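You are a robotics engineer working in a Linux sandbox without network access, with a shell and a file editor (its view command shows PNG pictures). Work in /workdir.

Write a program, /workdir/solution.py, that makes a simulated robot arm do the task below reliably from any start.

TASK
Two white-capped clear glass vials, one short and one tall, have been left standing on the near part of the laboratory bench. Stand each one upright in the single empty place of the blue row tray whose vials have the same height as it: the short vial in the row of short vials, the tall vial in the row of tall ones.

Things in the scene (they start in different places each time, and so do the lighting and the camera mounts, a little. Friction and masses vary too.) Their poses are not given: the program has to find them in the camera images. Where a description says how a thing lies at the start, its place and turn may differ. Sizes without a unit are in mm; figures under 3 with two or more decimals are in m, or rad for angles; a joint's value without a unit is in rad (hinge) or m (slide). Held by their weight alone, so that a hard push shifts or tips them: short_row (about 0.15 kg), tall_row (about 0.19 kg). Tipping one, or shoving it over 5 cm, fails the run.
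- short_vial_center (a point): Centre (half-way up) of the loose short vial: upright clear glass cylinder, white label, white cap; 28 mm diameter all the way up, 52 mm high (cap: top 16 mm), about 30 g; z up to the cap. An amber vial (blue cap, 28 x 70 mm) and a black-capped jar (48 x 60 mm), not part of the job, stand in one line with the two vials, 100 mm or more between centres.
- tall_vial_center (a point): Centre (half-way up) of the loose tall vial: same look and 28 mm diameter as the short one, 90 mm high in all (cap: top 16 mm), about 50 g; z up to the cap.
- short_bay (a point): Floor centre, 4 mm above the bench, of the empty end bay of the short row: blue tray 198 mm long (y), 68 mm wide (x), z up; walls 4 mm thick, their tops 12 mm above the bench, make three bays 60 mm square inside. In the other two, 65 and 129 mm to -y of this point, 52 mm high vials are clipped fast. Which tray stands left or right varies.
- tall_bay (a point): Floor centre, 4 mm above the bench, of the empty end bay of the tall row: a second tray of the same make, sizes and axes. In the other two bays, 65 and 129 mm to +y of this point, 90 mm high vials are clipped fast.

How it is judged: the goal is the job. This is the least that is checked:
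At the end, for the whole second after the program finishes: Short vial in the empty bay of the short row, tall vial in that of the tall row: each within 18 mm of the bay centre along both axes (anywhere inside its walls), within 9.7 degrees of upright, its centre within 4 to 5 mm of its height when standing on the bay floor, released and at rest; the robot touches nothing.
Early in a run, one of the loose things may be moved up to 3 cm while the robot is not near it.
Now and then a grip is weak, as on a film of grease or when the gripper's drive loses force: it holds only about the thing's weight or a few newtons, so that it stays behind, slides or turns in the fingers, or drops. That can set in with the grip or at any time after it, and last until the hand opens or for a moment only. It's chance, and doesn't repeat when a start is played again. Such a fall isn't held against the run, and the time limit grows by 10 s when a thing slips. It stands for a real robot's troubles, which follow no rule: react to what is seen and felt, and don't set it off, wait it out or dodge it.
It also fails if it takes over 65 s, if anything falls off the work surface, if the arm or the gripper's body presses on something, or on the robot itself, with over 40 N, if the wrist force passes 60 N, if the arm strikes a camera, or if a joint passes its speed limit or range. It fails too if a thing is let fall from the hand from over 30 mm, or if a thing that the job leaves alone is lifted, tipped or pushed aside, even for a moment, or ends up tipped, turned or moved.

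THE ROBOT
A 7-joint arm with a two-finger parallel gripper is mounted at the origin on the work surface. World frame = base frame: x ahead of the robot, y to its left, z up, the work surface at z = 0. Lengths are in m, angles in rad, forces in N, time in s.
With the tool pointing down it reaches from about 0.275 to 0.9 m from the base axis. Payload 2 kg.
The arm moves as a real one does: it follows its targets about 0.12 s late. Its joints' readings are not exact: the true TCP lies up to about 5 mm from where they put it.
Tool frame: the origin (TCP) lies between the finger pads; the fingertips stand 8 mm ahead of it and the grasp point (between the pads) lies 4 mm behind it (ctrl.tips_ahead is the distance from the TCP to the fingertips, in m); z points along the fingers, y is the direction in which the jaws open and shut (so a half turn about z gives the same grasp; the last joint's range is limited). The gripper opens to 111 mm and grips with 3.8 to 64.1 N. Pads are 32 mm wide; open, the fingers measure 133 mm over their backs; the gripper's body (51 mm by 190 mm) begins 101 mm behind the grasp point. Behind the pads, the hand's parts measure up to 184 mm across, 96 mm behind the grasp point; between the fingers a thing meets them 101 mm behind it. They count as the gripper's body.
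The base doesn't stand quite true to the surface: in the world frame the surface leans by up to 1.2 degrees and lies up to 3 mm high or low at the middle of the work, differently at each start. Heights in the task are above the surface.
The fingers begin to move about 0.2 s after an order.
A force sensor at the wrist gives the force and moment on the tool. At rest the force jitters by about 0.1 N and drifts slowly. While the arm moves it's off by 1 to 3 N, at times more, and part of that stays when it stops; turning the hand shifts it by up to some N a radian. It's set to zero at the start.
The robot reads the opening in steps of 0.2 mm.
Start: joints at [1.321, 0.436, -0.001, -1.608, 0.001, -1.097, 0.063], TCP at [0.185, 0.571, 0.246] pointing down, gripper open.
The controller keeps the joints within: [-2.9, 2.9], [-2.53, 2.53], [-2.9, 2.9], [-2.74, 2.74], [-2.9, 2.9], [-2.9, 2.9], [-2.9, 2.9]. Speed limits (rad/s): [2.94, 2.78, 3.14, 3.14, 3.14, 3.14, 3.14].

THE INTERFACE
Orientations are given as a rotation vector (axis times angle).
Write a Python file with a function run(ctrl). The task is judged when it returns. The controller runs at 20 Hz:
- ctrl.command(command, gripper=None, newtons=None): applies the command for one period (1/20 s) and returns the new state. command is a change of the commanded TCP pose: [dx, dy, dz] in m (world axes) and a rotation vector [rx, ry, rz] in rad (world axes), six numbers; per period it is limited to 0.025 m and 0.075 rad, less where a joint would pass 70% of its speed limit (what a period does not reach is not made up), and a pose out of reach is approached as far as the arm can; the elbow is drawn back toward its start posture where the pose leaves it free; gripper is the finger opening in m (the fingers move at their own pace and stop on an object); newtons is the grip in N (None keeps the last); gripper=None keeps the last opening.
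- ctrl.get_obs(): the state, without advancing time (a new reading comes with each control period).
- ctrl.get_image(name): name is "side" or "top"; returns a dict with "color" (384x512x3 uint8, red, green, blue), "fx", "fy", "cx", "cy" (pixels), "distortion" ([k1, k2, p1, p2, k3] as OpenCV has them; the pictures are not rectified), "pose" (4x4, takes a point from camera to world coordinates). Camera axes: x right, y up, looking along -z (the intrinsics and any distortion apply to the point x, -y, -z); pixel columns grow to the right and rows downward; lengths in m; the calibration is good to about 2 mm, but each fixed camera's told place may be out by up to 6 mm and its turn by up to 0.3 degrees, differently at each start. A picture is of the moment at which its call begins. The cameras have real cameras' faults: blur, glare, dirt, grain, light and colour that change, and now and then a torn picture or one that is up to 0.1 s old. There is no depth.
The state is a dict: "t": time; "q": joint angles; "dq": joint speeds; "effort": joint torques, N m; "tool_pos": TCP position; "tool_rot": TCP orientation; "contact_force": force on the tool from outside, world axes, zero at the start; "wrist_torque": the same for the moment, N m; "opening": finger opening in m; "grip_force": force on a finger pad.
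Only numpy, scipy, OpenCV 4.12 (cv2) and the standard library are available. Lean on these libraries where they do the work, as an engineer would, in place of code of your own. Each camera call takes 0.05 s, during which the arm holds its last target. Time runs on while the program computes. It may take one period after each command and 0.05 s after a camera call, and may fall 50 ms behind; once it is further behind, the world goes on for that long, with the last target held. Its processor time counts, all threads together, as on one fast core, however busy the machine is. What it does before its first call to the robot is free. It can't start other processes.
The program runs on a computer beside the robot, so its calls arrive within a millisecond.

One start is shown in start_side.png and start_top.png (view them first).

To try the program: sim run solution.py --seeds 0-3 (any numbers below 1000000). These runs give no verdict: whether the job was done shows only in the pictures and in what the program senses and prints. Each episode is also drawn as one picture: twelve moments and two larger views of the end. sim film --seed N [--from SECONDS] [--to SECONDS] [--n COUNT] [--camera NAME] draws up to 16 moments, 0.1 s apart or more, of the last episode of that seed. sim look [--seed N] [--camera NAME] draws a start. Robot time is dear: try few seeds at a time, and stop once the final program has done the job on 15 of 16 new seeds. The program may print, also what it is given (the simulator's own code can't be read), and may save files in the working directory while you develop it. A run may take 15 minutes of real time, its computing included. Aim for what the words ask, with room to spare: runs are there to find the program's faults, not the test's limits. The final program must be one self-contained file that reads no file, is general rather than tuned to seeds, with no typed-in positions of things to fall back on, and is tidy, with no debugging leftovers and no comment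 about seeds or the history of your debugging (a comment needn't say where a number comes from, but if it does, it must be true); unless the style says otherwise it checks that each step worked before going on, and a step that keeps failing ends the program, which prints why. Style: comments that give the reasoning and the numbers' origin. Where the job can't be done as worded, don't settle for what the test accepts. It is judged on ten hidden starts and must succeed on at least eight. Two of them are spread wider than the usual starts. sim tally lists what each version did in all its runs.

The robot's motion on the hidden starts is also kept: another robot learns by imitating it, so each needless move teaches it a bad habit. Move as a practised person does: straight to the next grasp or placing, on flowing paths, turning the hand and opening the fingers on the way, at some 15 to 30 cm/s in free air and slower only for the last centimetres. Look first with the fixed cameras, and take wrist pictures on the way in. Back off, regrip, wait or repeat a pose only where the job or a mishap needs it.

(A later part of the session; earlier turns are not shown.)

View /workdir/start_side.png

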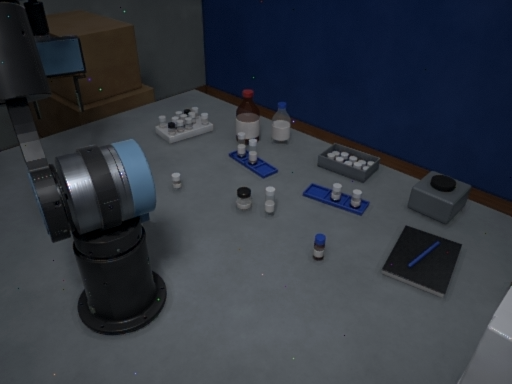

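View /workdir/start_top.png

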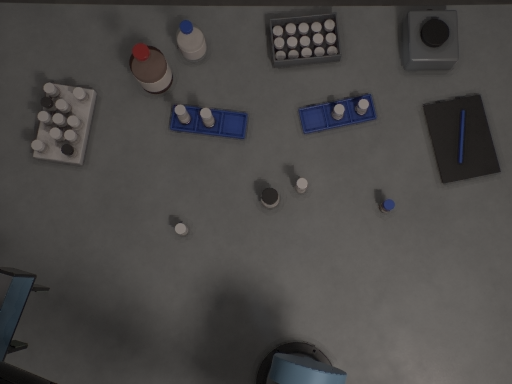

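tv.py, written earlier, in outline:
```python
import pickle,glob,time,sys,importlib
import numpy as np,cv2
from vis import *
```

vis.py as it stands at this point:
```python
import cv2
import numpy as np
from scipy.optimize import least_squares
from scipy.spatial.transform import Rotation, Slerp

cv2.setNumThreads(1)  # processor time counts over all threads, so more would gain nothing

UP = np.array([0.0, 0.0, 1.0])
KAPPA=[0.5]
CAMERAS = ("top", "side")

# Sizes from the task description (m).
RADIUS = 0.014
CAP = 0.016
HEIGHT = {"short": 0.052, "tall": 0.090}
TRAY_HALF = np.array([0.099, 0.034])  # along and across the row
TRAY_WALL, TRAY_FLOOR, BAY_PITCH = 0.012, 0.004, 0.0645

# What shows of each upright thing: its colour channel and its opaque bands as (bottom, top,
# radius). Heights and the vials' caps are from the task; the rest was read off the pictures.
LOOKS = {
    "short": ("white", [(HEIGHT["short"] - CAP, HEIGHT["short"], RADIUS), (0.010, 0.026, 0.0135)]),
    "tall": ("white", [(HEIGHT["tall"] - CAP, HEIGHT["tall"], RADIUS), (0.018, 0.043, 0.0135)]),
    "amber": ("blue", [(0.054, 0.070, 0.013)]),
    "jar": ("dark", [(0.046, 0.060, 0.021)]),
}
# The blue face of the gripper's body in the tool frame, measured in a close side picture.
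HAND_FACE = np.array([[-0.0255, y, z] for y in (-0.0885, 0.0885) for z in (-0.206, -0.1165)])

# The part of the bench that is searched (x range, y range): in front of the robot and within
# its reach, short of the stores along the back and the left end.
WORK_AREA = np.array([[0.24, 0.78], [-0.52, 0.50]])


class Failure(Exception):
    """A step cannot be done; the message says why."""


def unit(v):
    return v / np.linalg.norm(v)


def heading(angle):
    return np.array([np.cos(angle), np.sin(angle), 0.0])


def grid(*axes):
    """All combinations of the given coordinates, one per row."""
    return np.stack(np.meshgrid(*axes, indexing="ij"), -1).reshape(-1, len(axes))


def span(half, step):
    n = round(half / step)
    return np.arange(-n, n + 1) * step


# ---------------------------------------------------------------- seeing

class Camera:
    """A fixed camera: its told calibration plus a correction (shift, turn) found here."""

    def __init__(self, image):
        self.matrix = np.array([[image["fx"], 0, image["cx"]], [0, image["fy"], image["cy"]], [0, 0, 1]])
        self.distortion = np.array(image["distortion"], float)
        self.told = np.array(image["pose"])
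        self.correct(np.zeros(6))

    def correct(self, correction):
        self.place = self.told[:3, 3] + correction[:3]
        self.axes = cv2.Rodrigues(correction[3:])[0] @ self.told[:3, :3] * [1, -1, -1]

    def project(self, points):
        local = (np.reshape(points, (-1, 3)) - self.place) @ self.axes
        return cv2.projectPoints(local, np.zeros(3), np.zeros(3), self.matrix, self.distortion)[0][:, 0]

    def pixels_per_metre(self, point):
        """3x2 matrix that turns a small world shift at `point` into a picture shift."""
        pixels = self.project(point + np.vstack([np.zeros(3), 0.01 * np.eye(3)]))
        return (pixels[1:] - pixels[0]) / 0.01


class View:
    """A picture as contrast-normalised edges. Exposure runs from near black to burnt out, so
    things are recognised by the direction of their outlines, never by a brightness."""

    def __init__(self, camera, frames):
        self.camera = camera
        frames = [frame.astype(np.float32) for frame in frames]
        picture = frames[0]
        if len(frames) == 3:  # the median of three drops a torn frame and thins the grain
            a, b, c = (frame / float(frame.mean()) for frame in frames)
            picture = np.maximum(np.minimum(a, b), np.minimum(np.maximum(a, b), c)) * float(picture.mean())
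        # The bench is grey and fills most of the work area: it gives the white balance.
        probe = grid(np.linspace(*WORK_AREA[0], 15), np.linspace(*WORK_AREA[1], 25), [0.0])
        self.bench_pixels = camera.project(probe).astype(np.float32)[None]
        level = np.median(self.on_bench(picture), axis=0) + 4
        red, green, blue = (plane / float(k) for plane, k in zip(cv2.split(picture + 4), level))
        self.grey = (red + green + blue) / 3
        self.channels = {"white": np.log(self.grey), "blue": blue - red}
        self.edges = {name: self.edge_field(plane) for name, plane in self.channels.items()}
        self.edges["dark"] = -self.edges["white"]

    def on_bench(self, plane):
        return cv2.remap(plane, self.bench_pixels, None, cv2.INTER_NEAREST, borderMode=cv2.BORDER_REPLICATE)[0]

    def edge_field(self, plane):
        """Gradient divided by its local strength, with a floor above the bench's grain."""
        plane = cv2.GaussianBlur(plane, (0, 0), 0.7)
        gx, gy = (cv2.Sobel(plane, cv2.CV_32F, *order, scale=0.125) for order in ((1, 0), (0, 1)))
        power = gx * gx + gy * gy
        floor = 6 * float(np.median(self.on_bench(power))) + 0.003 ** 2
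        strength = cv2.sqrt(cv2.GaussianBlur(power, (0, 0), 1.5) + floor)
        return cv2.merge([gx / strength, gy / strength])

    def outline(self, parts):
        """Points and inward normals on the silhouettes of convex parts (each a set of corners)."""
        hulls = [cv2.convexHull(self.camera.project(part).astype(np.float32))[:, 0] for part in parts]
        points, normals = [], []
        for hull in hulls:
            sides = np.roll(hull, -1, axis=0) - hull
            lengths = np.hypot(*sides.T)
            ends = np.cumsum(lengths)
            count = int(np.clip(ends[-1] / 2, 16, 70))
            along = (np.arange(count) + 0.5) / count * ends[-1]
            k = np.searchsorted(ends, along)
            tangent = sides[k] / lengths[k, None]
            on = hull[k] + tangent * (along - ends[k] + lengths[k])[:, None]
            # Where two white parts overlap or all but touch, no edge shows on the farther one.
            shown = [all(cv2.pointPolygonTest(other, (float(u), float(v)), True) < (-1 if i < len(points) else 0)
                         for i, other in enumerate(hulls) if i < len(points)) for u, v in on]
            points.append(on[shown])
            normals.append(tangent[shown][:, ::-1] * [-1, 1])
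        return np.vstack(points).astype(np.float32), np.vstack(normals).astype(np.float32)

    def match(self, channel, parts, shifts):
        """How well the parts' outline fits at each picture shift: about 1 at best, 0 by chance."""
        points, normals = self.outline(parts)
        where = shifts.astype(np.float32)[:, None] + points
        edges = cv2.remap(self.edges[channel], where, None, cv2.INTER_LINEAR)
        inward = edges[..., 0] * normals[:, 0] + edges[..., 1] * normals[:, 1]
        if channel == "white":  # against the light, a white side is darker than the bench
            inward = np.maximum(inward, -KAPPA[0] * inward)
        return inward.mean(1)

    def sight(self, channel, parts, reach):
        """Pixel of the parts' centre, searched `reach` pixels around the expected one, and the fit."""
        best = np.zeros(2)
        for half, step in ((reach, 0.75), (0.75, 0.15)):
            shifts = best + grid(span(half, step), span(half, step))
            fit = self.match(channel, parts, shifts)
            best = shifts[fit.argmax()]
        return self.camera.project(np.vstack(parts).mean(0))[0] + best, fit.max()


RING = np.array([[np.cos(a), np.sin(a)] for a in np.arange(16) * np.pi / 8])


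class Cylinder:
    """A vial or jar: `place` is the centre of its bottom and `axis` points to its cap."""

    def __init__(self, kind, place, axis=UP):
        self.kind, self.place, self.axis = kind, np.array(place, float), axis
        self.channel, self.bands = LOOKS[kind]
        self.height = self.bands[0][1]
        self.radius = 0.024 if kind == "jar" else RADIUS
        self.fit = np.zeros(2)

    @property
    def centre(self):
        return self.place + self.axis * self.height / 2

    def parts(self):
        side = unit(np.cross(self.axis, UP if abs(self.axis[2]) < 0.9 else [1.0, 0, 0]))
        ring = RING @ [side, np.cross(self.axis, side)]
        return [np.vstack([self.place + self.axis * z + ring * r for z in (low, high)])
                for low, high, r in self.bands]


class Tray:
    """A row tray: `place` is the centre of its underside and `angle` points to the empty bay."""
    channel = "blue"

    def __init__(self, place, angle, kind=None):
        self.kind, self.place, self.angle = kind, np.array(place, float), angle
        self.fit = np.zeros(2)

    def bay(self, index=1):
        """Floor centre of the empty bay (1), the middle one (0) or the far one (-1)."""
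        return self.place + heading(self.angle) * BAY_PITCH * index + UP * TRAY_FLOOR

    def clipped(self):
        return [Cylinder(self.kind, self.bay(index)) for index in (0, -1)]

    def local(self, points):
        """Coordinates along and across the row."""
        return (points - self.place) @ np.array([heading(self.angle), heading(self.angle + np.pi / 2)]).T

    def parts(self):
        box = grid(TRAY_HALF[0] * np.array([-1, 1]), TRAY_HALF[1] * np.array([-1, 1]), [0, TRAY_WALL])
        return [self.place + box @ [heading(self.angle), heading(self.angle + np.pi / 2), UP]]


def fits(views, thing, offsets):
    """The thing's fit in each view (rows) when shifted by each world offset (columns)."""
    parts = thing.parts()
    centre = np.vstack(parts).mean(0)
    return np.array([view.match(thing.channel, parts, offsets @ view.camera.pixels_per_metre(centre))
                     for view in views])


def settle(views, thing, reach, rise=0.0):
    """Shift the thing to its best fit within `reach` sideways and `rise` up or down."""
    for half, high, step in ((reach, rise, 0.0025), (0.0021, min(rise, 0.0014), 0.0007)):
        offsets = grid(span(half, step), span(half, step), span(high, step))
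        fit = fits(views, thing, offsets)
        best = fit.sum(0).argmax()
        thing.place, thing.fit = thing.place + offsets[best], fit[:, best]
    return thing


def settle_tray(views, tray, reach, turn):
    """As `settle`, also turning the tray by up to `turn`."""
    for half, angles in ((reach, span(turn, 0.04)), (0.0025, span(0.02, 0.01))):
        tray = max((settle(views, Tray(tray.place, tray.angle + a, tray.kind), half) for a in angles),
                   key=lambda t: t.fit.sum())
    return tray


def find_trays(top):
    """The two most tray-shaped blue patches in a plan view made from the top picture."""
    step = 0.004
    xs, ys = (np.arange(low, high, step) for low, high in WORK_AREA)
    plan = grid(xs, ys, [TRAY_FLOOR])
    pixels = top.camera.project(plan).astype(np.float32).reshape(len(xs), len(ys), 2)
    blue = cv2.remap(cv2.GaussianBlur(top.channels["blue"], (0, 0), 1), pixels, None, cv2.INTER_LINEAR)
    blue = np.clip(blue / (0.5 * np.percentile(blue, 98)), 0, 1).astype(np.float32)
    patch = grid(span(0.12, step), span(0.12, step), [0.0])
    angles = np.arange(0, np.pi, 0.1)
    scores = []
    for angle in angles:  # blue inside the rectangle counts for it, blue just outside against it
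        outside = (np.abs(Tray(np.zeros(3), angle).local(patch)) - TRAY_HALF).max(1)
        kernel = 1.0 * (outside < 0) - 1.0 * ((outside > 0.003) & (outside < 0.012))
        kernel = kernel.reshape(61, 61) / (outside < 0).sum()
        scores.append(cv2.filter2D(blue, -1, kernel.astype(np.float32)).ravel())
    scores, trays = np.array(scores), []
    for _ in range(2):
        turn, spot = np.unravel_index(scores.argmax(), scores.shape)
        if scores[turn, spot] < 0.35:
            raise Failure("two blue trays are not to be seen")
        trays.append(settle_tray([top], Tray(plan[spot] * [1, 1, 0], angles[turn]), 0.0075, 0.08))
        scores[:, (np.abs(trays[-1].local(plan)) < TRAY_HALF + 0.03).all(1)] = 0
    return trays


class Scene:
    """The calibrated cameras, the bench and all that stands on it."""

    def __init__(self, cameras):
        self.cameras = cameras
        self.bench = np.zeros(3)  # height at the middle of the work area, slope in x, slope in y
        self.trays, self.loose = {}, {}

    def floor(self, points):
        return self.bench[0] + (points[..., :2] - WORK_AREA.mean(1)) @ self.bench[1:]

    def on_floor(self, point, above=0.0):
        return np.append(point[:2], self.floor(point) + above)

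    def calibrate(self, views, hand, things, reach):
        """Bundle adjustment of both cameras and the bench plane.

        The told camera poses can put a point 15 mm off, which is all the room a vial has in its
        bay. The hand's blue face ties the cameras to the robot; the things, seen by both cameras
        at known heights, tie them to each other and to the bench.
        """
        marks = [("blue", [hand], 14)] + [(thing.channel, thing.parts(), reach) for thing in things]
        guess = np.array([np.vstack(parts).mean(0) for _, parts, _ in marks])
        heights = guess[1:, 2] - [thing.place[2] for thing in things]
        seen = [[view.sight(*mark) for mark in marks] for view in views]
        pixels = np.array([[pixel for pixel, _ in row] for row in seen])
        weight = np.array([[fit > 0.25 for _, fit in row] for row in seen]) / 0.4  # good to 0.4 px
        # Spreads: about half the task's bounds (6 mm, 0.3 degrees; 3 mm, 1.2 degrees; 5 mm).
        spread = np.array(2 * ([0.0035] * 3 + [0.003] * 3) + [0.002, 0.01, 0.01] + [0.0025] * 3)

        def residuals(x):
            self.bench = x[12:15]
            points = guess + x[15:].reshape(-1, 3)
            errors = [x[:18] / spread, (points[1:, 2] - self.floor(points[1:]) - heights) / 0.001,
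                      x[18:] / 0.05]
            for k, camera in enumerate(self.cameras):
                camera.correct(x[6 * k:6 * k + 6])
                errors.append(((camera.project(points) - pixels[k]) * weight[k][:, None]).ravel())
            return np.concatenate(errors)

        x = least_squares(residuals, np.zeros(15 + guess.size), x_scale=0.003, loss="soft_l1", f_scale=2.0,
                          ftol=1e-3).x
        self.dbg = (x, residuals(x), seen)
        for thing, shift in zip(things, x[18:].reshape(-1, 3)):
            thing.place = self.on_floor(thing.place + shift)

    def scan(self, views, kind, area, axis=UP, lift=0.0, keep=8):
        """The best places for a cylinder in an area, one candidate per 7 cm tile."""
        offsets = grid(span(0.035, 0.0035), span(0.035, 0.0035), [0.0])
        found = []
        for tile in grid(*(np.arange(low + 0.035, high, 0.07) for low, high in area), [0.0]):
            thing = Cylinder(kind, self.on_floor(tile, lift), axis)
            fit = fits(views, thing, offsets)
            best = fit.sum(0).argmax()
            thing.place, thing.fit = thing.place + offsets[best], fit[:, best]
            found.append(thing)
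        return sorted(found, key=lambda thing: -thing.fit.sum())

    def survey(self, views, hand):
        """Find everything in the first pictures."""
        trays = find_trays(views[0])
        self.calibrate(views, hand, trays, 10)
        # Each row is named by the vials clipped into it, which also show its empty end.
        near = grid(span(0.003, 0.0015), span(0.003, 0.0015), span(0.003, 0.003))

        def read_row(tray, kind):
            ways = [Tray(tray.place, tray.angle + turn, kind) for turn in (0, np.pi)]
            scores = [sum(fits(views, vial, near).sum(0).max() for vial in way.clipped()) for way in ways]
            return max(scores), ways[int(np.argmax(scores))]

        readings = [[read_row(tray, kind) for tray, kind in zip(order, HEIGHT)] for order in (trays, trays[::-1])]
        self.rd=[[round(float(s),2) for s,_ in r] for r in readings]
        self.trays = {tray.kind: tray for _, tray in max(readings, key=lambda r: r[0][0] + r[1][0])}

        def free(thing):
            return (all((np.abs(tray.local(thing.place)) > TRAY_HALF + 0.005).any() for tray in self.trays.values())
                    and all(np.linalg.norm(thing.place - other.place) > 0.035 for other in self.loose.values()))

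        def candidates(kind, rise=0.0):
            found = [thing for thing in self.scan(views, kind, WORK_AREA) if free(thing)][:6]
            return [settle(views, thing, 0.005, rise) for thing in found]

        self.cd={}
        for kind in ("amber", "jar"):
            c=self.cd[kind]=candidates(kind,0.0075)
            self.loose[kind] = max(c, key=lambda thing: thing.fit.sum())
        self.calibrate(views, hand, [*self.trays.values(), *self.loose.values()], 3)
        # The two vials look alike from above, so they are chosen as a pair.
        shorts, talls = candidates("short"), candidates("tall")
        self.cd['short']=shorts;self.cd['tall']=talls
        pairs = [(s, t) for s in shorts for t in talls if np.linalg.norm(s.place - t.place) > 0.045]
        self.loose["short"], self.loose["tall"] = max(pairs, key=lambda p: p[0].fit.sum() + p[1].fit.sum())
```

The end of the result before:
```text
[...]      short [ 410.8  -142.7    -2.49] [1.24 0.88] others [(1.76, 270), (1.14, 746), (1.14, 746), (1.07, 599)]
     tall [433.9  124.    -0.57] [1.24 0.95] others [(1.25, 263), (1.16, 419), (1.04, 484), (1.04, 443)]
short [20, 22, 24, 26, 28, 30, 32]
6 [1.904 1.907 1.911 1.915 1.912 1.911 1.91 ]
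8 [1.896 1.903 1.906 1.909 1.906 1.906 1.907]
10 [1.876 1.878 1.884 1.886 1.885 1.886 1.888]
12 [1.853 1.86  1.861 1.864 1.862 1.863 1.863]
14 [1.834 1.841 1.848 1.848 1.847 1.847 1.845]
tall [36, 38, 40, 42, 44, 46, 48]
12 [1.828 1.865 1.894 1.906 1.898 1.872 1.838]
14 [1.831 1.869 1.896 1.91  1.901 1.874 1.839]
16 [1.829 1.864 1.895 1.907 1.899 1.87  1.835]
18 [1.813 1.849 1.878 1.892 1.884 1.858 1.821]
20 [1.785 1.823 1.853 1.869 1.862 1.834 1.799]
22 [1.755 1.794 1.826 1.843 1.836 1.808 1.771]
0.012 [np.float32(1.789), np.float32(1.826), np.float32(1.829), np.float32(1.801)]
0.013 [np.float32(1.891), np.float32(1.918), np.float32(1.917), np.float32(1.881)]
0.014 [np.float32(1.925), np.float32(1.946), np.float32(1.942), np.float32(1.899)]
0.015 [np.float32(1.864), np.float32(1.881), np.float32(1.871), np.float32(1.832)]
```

```bash
cd /workdir; sed -i 's/(0.010, 0.026, 0.0135)/(0.008, 0.025, 0.0135)/; s/(0.018, 0.043, 0.0135)/(0.0145, 0.042, 0.0135)/' vis.py; python3 tv.py | grep -A4 -e '^12' -e '^13' | sed 's/\([0-9]\.[0-9][0-9]\)[0-9]*/\1/g'; python3 - <<'E'
import pickle,numpy as np
from vis import *
S=pickle.load(open('data/S.pk','rb'))
np.set_printoptions(precision=1,suppress=True,linewidth=200)
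for i in(12,13):
    x,r,seen=S[i][0].dbg;print(r[-20:].reshape(2,5,2).tolist(),[[f for _,f in a] for a in seen])
E
```

View /workdir/pics/v3.png

```text
12 t 0.03 0.83 x [  2.23   0.22  -7.22   1.03   1.96  -1.61  -3.83  -4.32   1.31  -1.05  -2.09   2.78   0.42  16.27 -10.77   0.65   1.91   1.28] res 7.7 hand [0.71 0.57] [[3.98, 3.24], [2.55, 2.46]]
     amber [471.74  77.58  -1.14] [1.21 1.09] others [(1.42, 293), (1.41, 174), (1.21, 239), (1.42, 174)]
     jar [376.82 125.49  -3.2 ] [1.24 0.8 ] others [(0.95, 209), (0.91, 74), (0.99, 478), (0.91, 651)]
     short [ 396.8  -353.7     2.48] [0.61 0.91] others [(1.66, 265), (1.63, 264), (1.08, 523), (1.03, 869)]
     tall [466.8  -97.5    0.61] [1.08 1.04] others [(1.01, 670), (0.93, 379), (0.97, 253), (0.89, 584)]
13 t 0.03 1.13 x [-2.27 -1.21 -3.8  -1.42  4.59 -0.05 -1.54 -1.87  0.44 -0.49 -2.47  1.75  0.26 -9.6  -2.62  1.98  1.6   1.12] res 5.9 hand [0.67 0.69] [[3.93, 3.31], [2.79, 2.82]]
     amber [426.41  65.18   0.86] [1.27 0.69] others [(1.07, 178), (1.24, 79), (0.99, 214), (1.0, 355)]
     jar [443.14 302.78   0.08] [1.33 1.32] others [(1.24, 720), (1.21, 794), (1.09, 517), (0.98, 352)]
     short [ 529.1  -238.2     0.33] [1.19 0.6 ] others [(1.50, 80), (0.95, 746), (0.91, 263)]
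     tall [ 565.5  -165.1     0.15] [1.21 0.6 ] others [(1.25, 77), (1.13, 79), (0.87, 306), (0.87, 309)]
[[[0.7936779830247653, -1.2706864620444946], [0.5143523310782427, -1.0511285534877857], [-0.7553182245817425, 0.9223564988746347], [-0.5448059369827263, 0.41922130638944566], [-0.3703959337556739, 1.272248218348011]], [[-7.6990400824220195, 0.18031615997358585], [-1.3406856181489957, 1.0940254476961542], [2.0039802224463443, -0.12003888341048707], [0.8705243175808164, 0.12909498468765435], [1.4211178612892184, -1.1162048506889732]]] [[np.float32(0.7087703), np.float32(1.2858789), np.float32(1.2974694), np.float32(1.2767575), np.float32(1.3503335)], [np.float32(0.5719776), np.float32(1.0714064), np.float32(0.89431673), np.float32(1.1940844), np.float32(1.2974339)]]
[[[0.3697039708450234, -0.22276886879694757], [0.7217024182888565, 0.20816929318840494], [0.061231076899872505, 0.2584904055629522], [-1.2722848379223706, -0.21751692185802085], [-0.04075463422800851, 0.3065235282841172]], [[-0.7378553472142357, 0.12291360620540814], [-0.4143752481459728, -1.4187416437754052], [0.15994324268177706, -0.5314568477702863], [0.8046303697958734, 5.9329698868653935], [0.30741887778930277, -0.4074195939046632]]] [[np.float32(0.669755), np.float32(1.2822795), np.float32(1.2718245), np.float32(1.2868364), np.float32(1.3277727)], [np.float32(0.6914311), np.float32(1.0719701), np.float32(1.0400898), np.float32(0.7608973), np.float32(1.3274015)]]
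```

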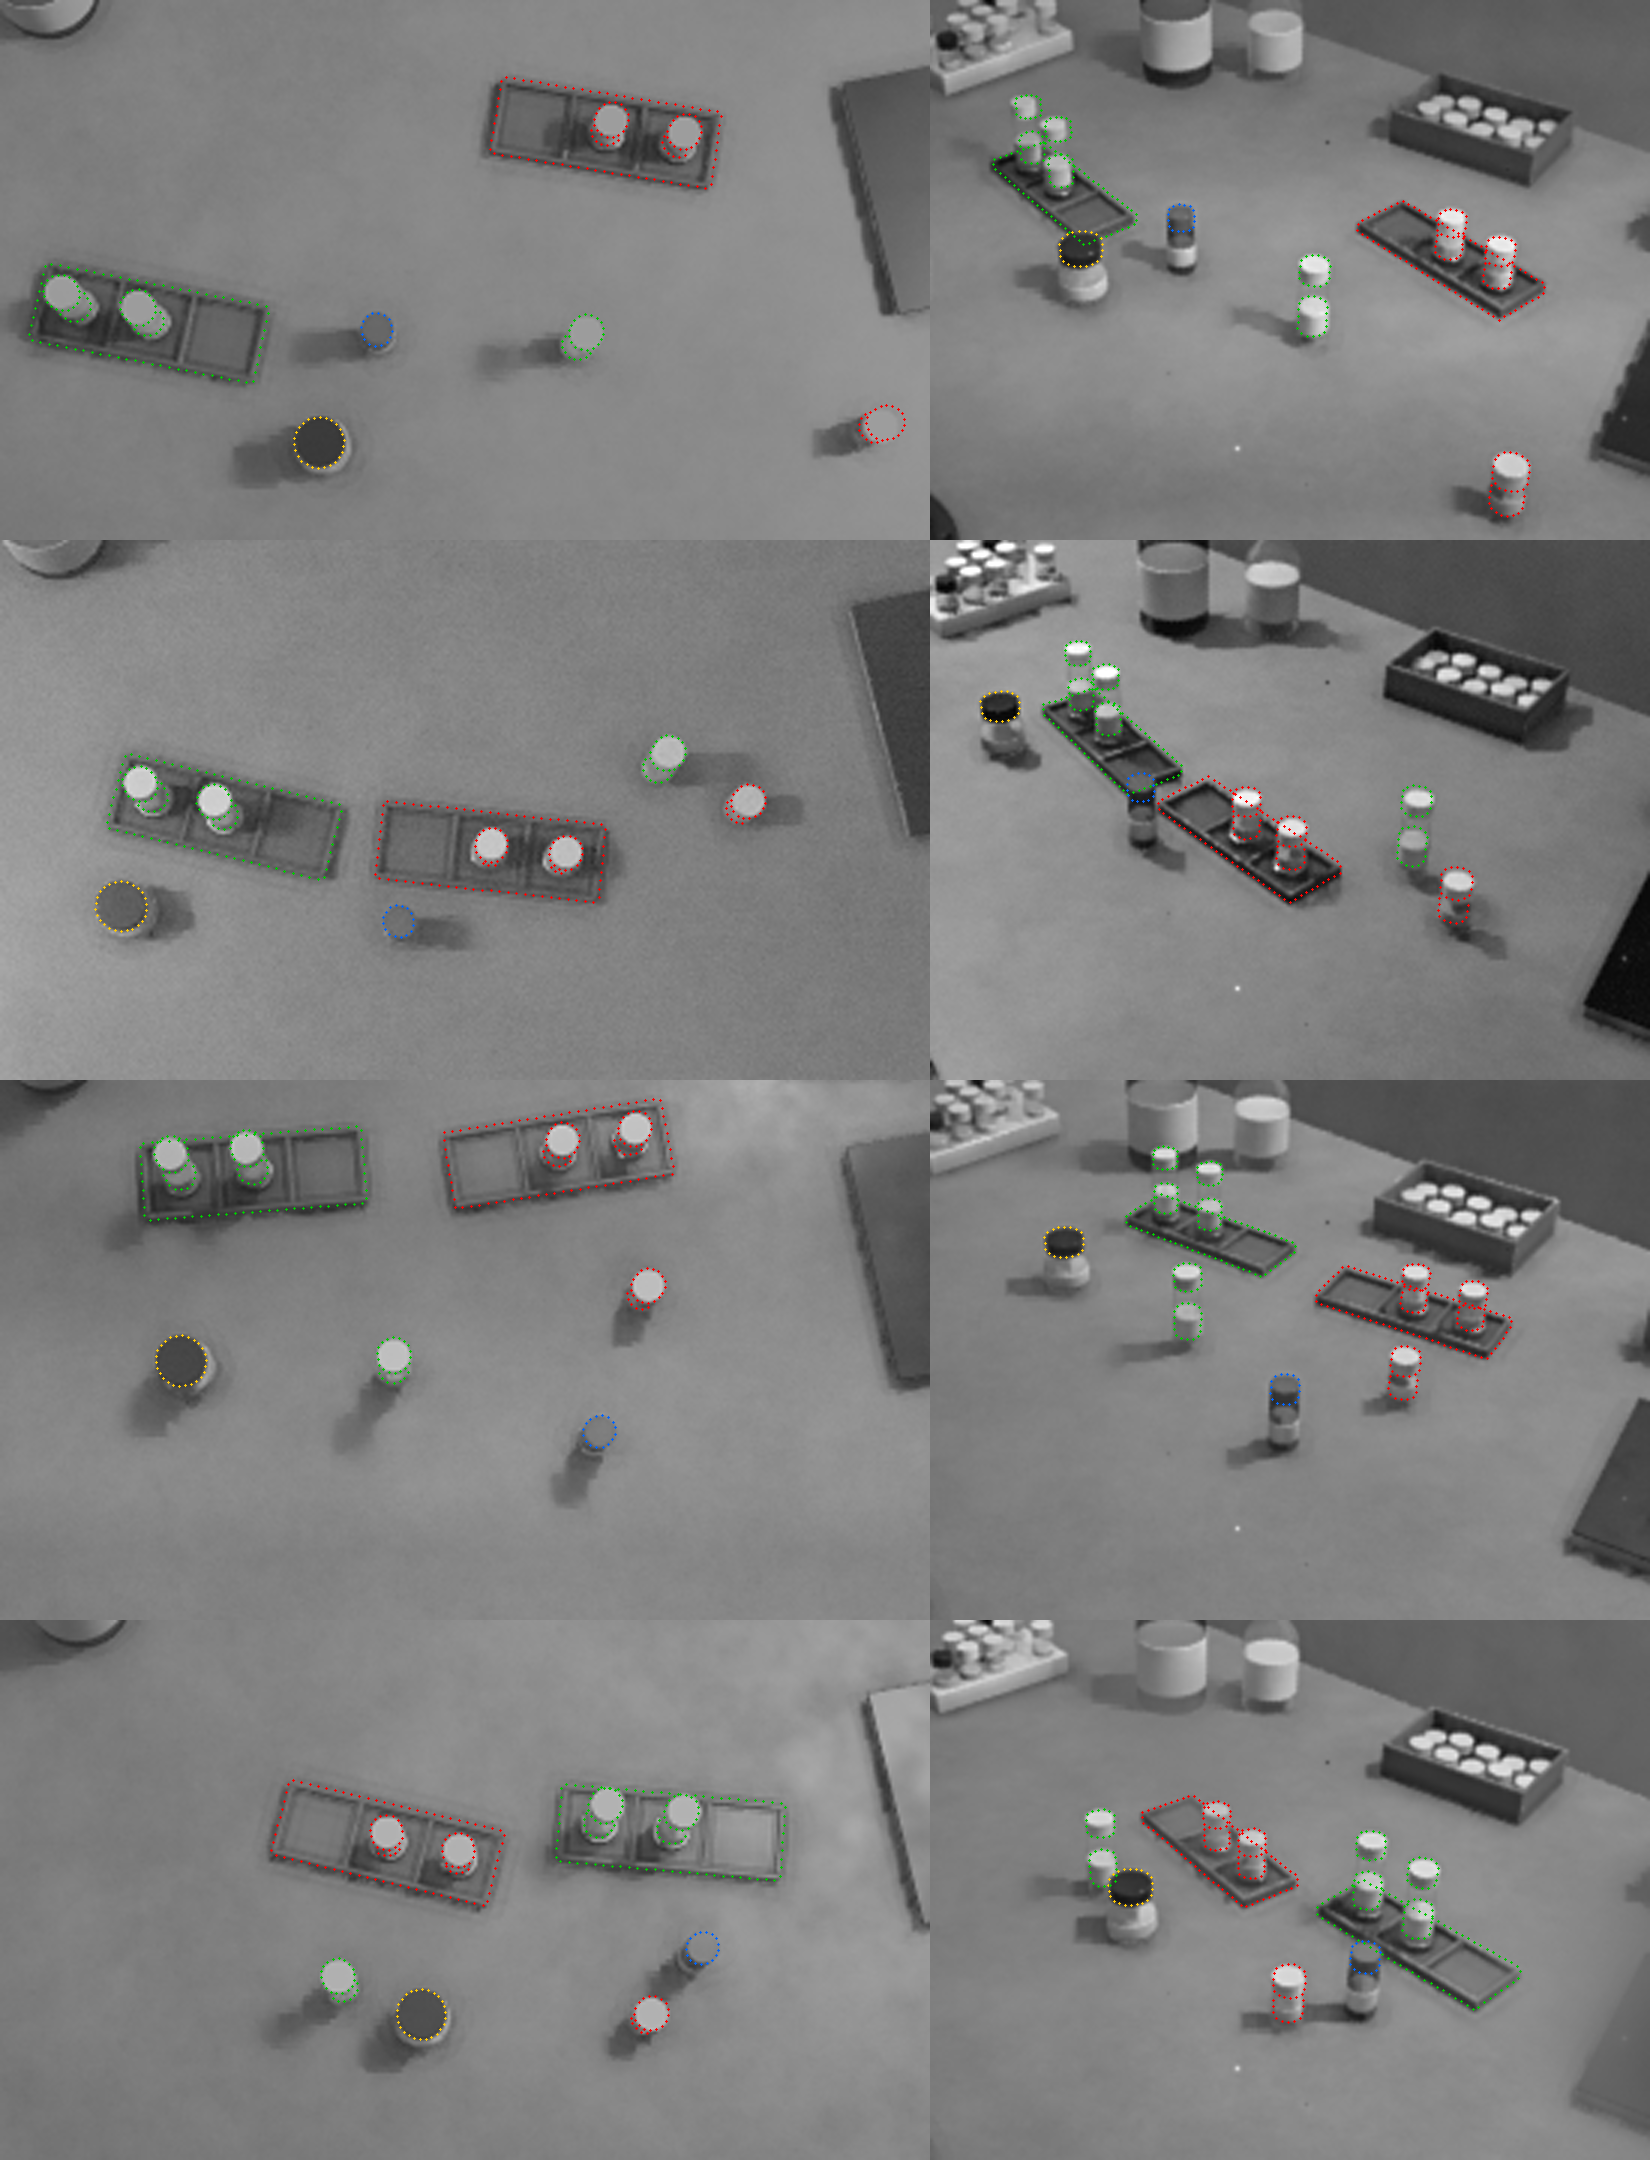

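```bash
cd /workdir; cat > th.py <<'E'
import pickle,glob,numpy as np,cv2
from vis import *
from tv import draw
S=pickle.load(open('data/S.pk','rb'))
D=[pickle.load(open(f,'rb')) for f in sorted(glob.glob('data/p_*.pkl'))]
ts=[]
for (s,v),d in zip(S,D):
    o=d['obs'];hand=o['tool_pos']+Rotation.from_rotvec(o['tool_rot']).apply(HAND_FACE)+s.dbg[0][15:18]
    for w in v: w.grey=w.channels['blue']*1.5+1
    ts.append(np.hstack([draw(v[0],[([hand],(0,0,255))],(0,60,264,384),3),draw(v[1],[([hand],(0,0,255))],(0,90,0,120),3)]))
cv2.imwrite('pics/z.png',np.vstack([np.hstack(ts[i*4:i*4+4]) for i in range(4)]))
E
python3 th.py
```

View /workdir/pics/z.png

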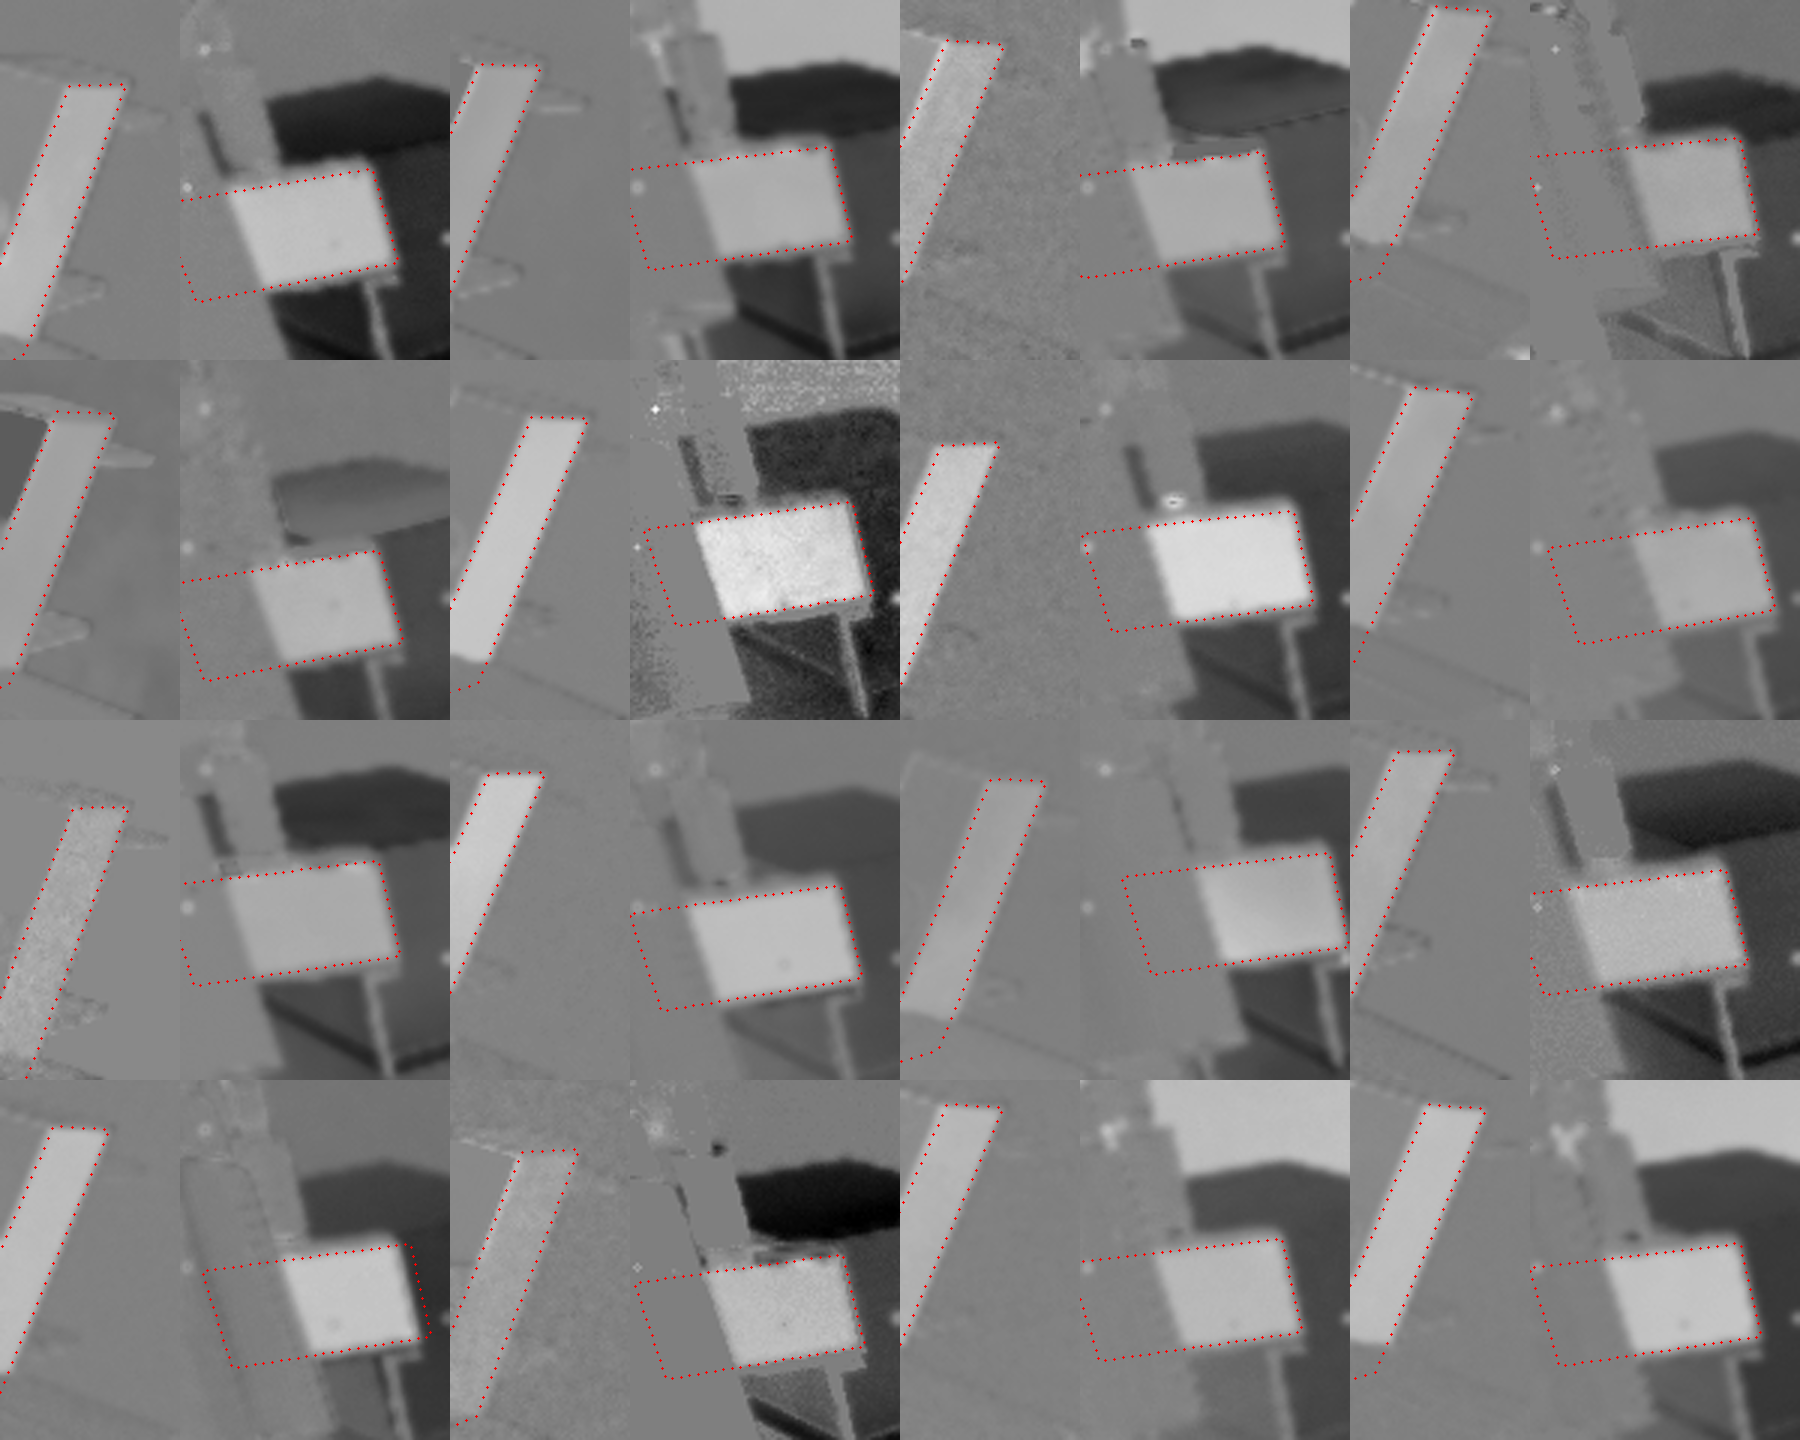

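```bash
cd /workdir; python3 - <<'E'
import pickle,numpy as np,cv2
from vis import *
S=pickle.load(open('data/S.pk','rb'))
# red bottle cap by triangulation after calibration
out=[]
for s,v in S:
    px=[]
    for w,box in zip(v,((120,190,40,100),(220,260,85,112))):
        b=-w.channels['blue'][box[2]:box[3],box[0]:box[1]];b=cv2.GaussianBlur(b,(0,0),1);m=(b>.6*b.max()).astype(np.uint8)
        k,l,st,c=cv2.connectedComponentsWithStats(m);i=l[np.unravel_index(b.argmax(),b.shape)];px.append(c[i]+[box[0],box[2]])
    r=least_squares(lambda p:np.concatenate([w.camera.project(p)[0]-q for w,q in zip(v,px)]),[.8,.37,.17])
    out.append(np.r_[r.x*1000,np.abs(r.fun).max()]);print(out[-1].round(1),[(k,(t.bay()*1000).round()[:2],round(np.degrees(t.angle)%360)) for k,t in s.trays.items()])
print(np.std(out,0))
E
```

```text
[7.911e+02 3.727e+02 1.862e+02 6.000e-01] [('short', array([674., -60.]), 103), ('tall', array([692., 103.]), 268)]
[7.892e+02 3.684e+02 1.995e+02 6.000e-01] [('short', array([539., 280.]), 76), ('tall', array([633., -98.]), 276)]
[7.920e+02 3.675e+02 2.003e+02 4.000e-01] [('short', array([647., 279.]), 78), ('tall', array([ 585., -194.]), 257)]
[784.6 368.  198.7   0. ] [('short', array([544., -25.]), 92), ('tall', array([627., 149.]), 260)]
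[7.879e+02 3.682e+02 1.907e+02 3.000e-01] [('short', array([ 664., -149.]), 84), ('tall', array([526., 143.]), 256)]
[790.4 371.7 186.6   0.8] [('short', array([575., 201.]), 78), ('tall', array([ 540., -164.]), 261)]
[794.7 371.9 187.8   0. ] [('short', array([633., 317.]), 87), ('tall', array([ 574., -136.]), 265)]
[789.1 369.1 200.2   0. ] [('short', array([701., -31.]), 82), ('tall', array([514., 179.]), 279)]
[7.887e+02 3.718e+02 1.891e+02 5.000e-01] [('short', array([527.,  50.]), 98), ('tall', array([712., -24.]), 281)]
[7.917e+02 3.686e+02 1.870e+02 6.000e-01] [('short', array([588., 280.]), 98), ('tall', array([ 522., -106.]), 266)]
[7.864e+02 3.721e+02 1.886e+02 2.000e-01] [('short', array([496., 127.]), 77), ('tall', array([ 670., -257.]), 260)]
[7.886e+02 3.705e+02 1.943e+02 5.000e-01] [('short', array([665., 169.]), 80), ('tall', array([ 540., -228.]), 280)]
[782.1 374.  195.9   1.1] [('short', array([670., -62.]), 81), ('tall', array([473., 213.]), 259)]
[7.939e+02 3.726e+02 1.918e+02 2.000e-01] [('short', array([501.,  49.]), 83), ('tall', array([512., 158.]), 256)]
[7.894e+02 3.743e+02 1.941e+02 3.000e-01] [('short', array([691., -22.]), 101), ('tall', array([685., 124.]), 276)]
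[787.8 366.7 197.8   0. ] [('short', array([580., 150.]), 77), ('tall', array([ 573., -229.]), 265)]
[3.1123155  2.35108275 5.0345619  0.29248517]
```

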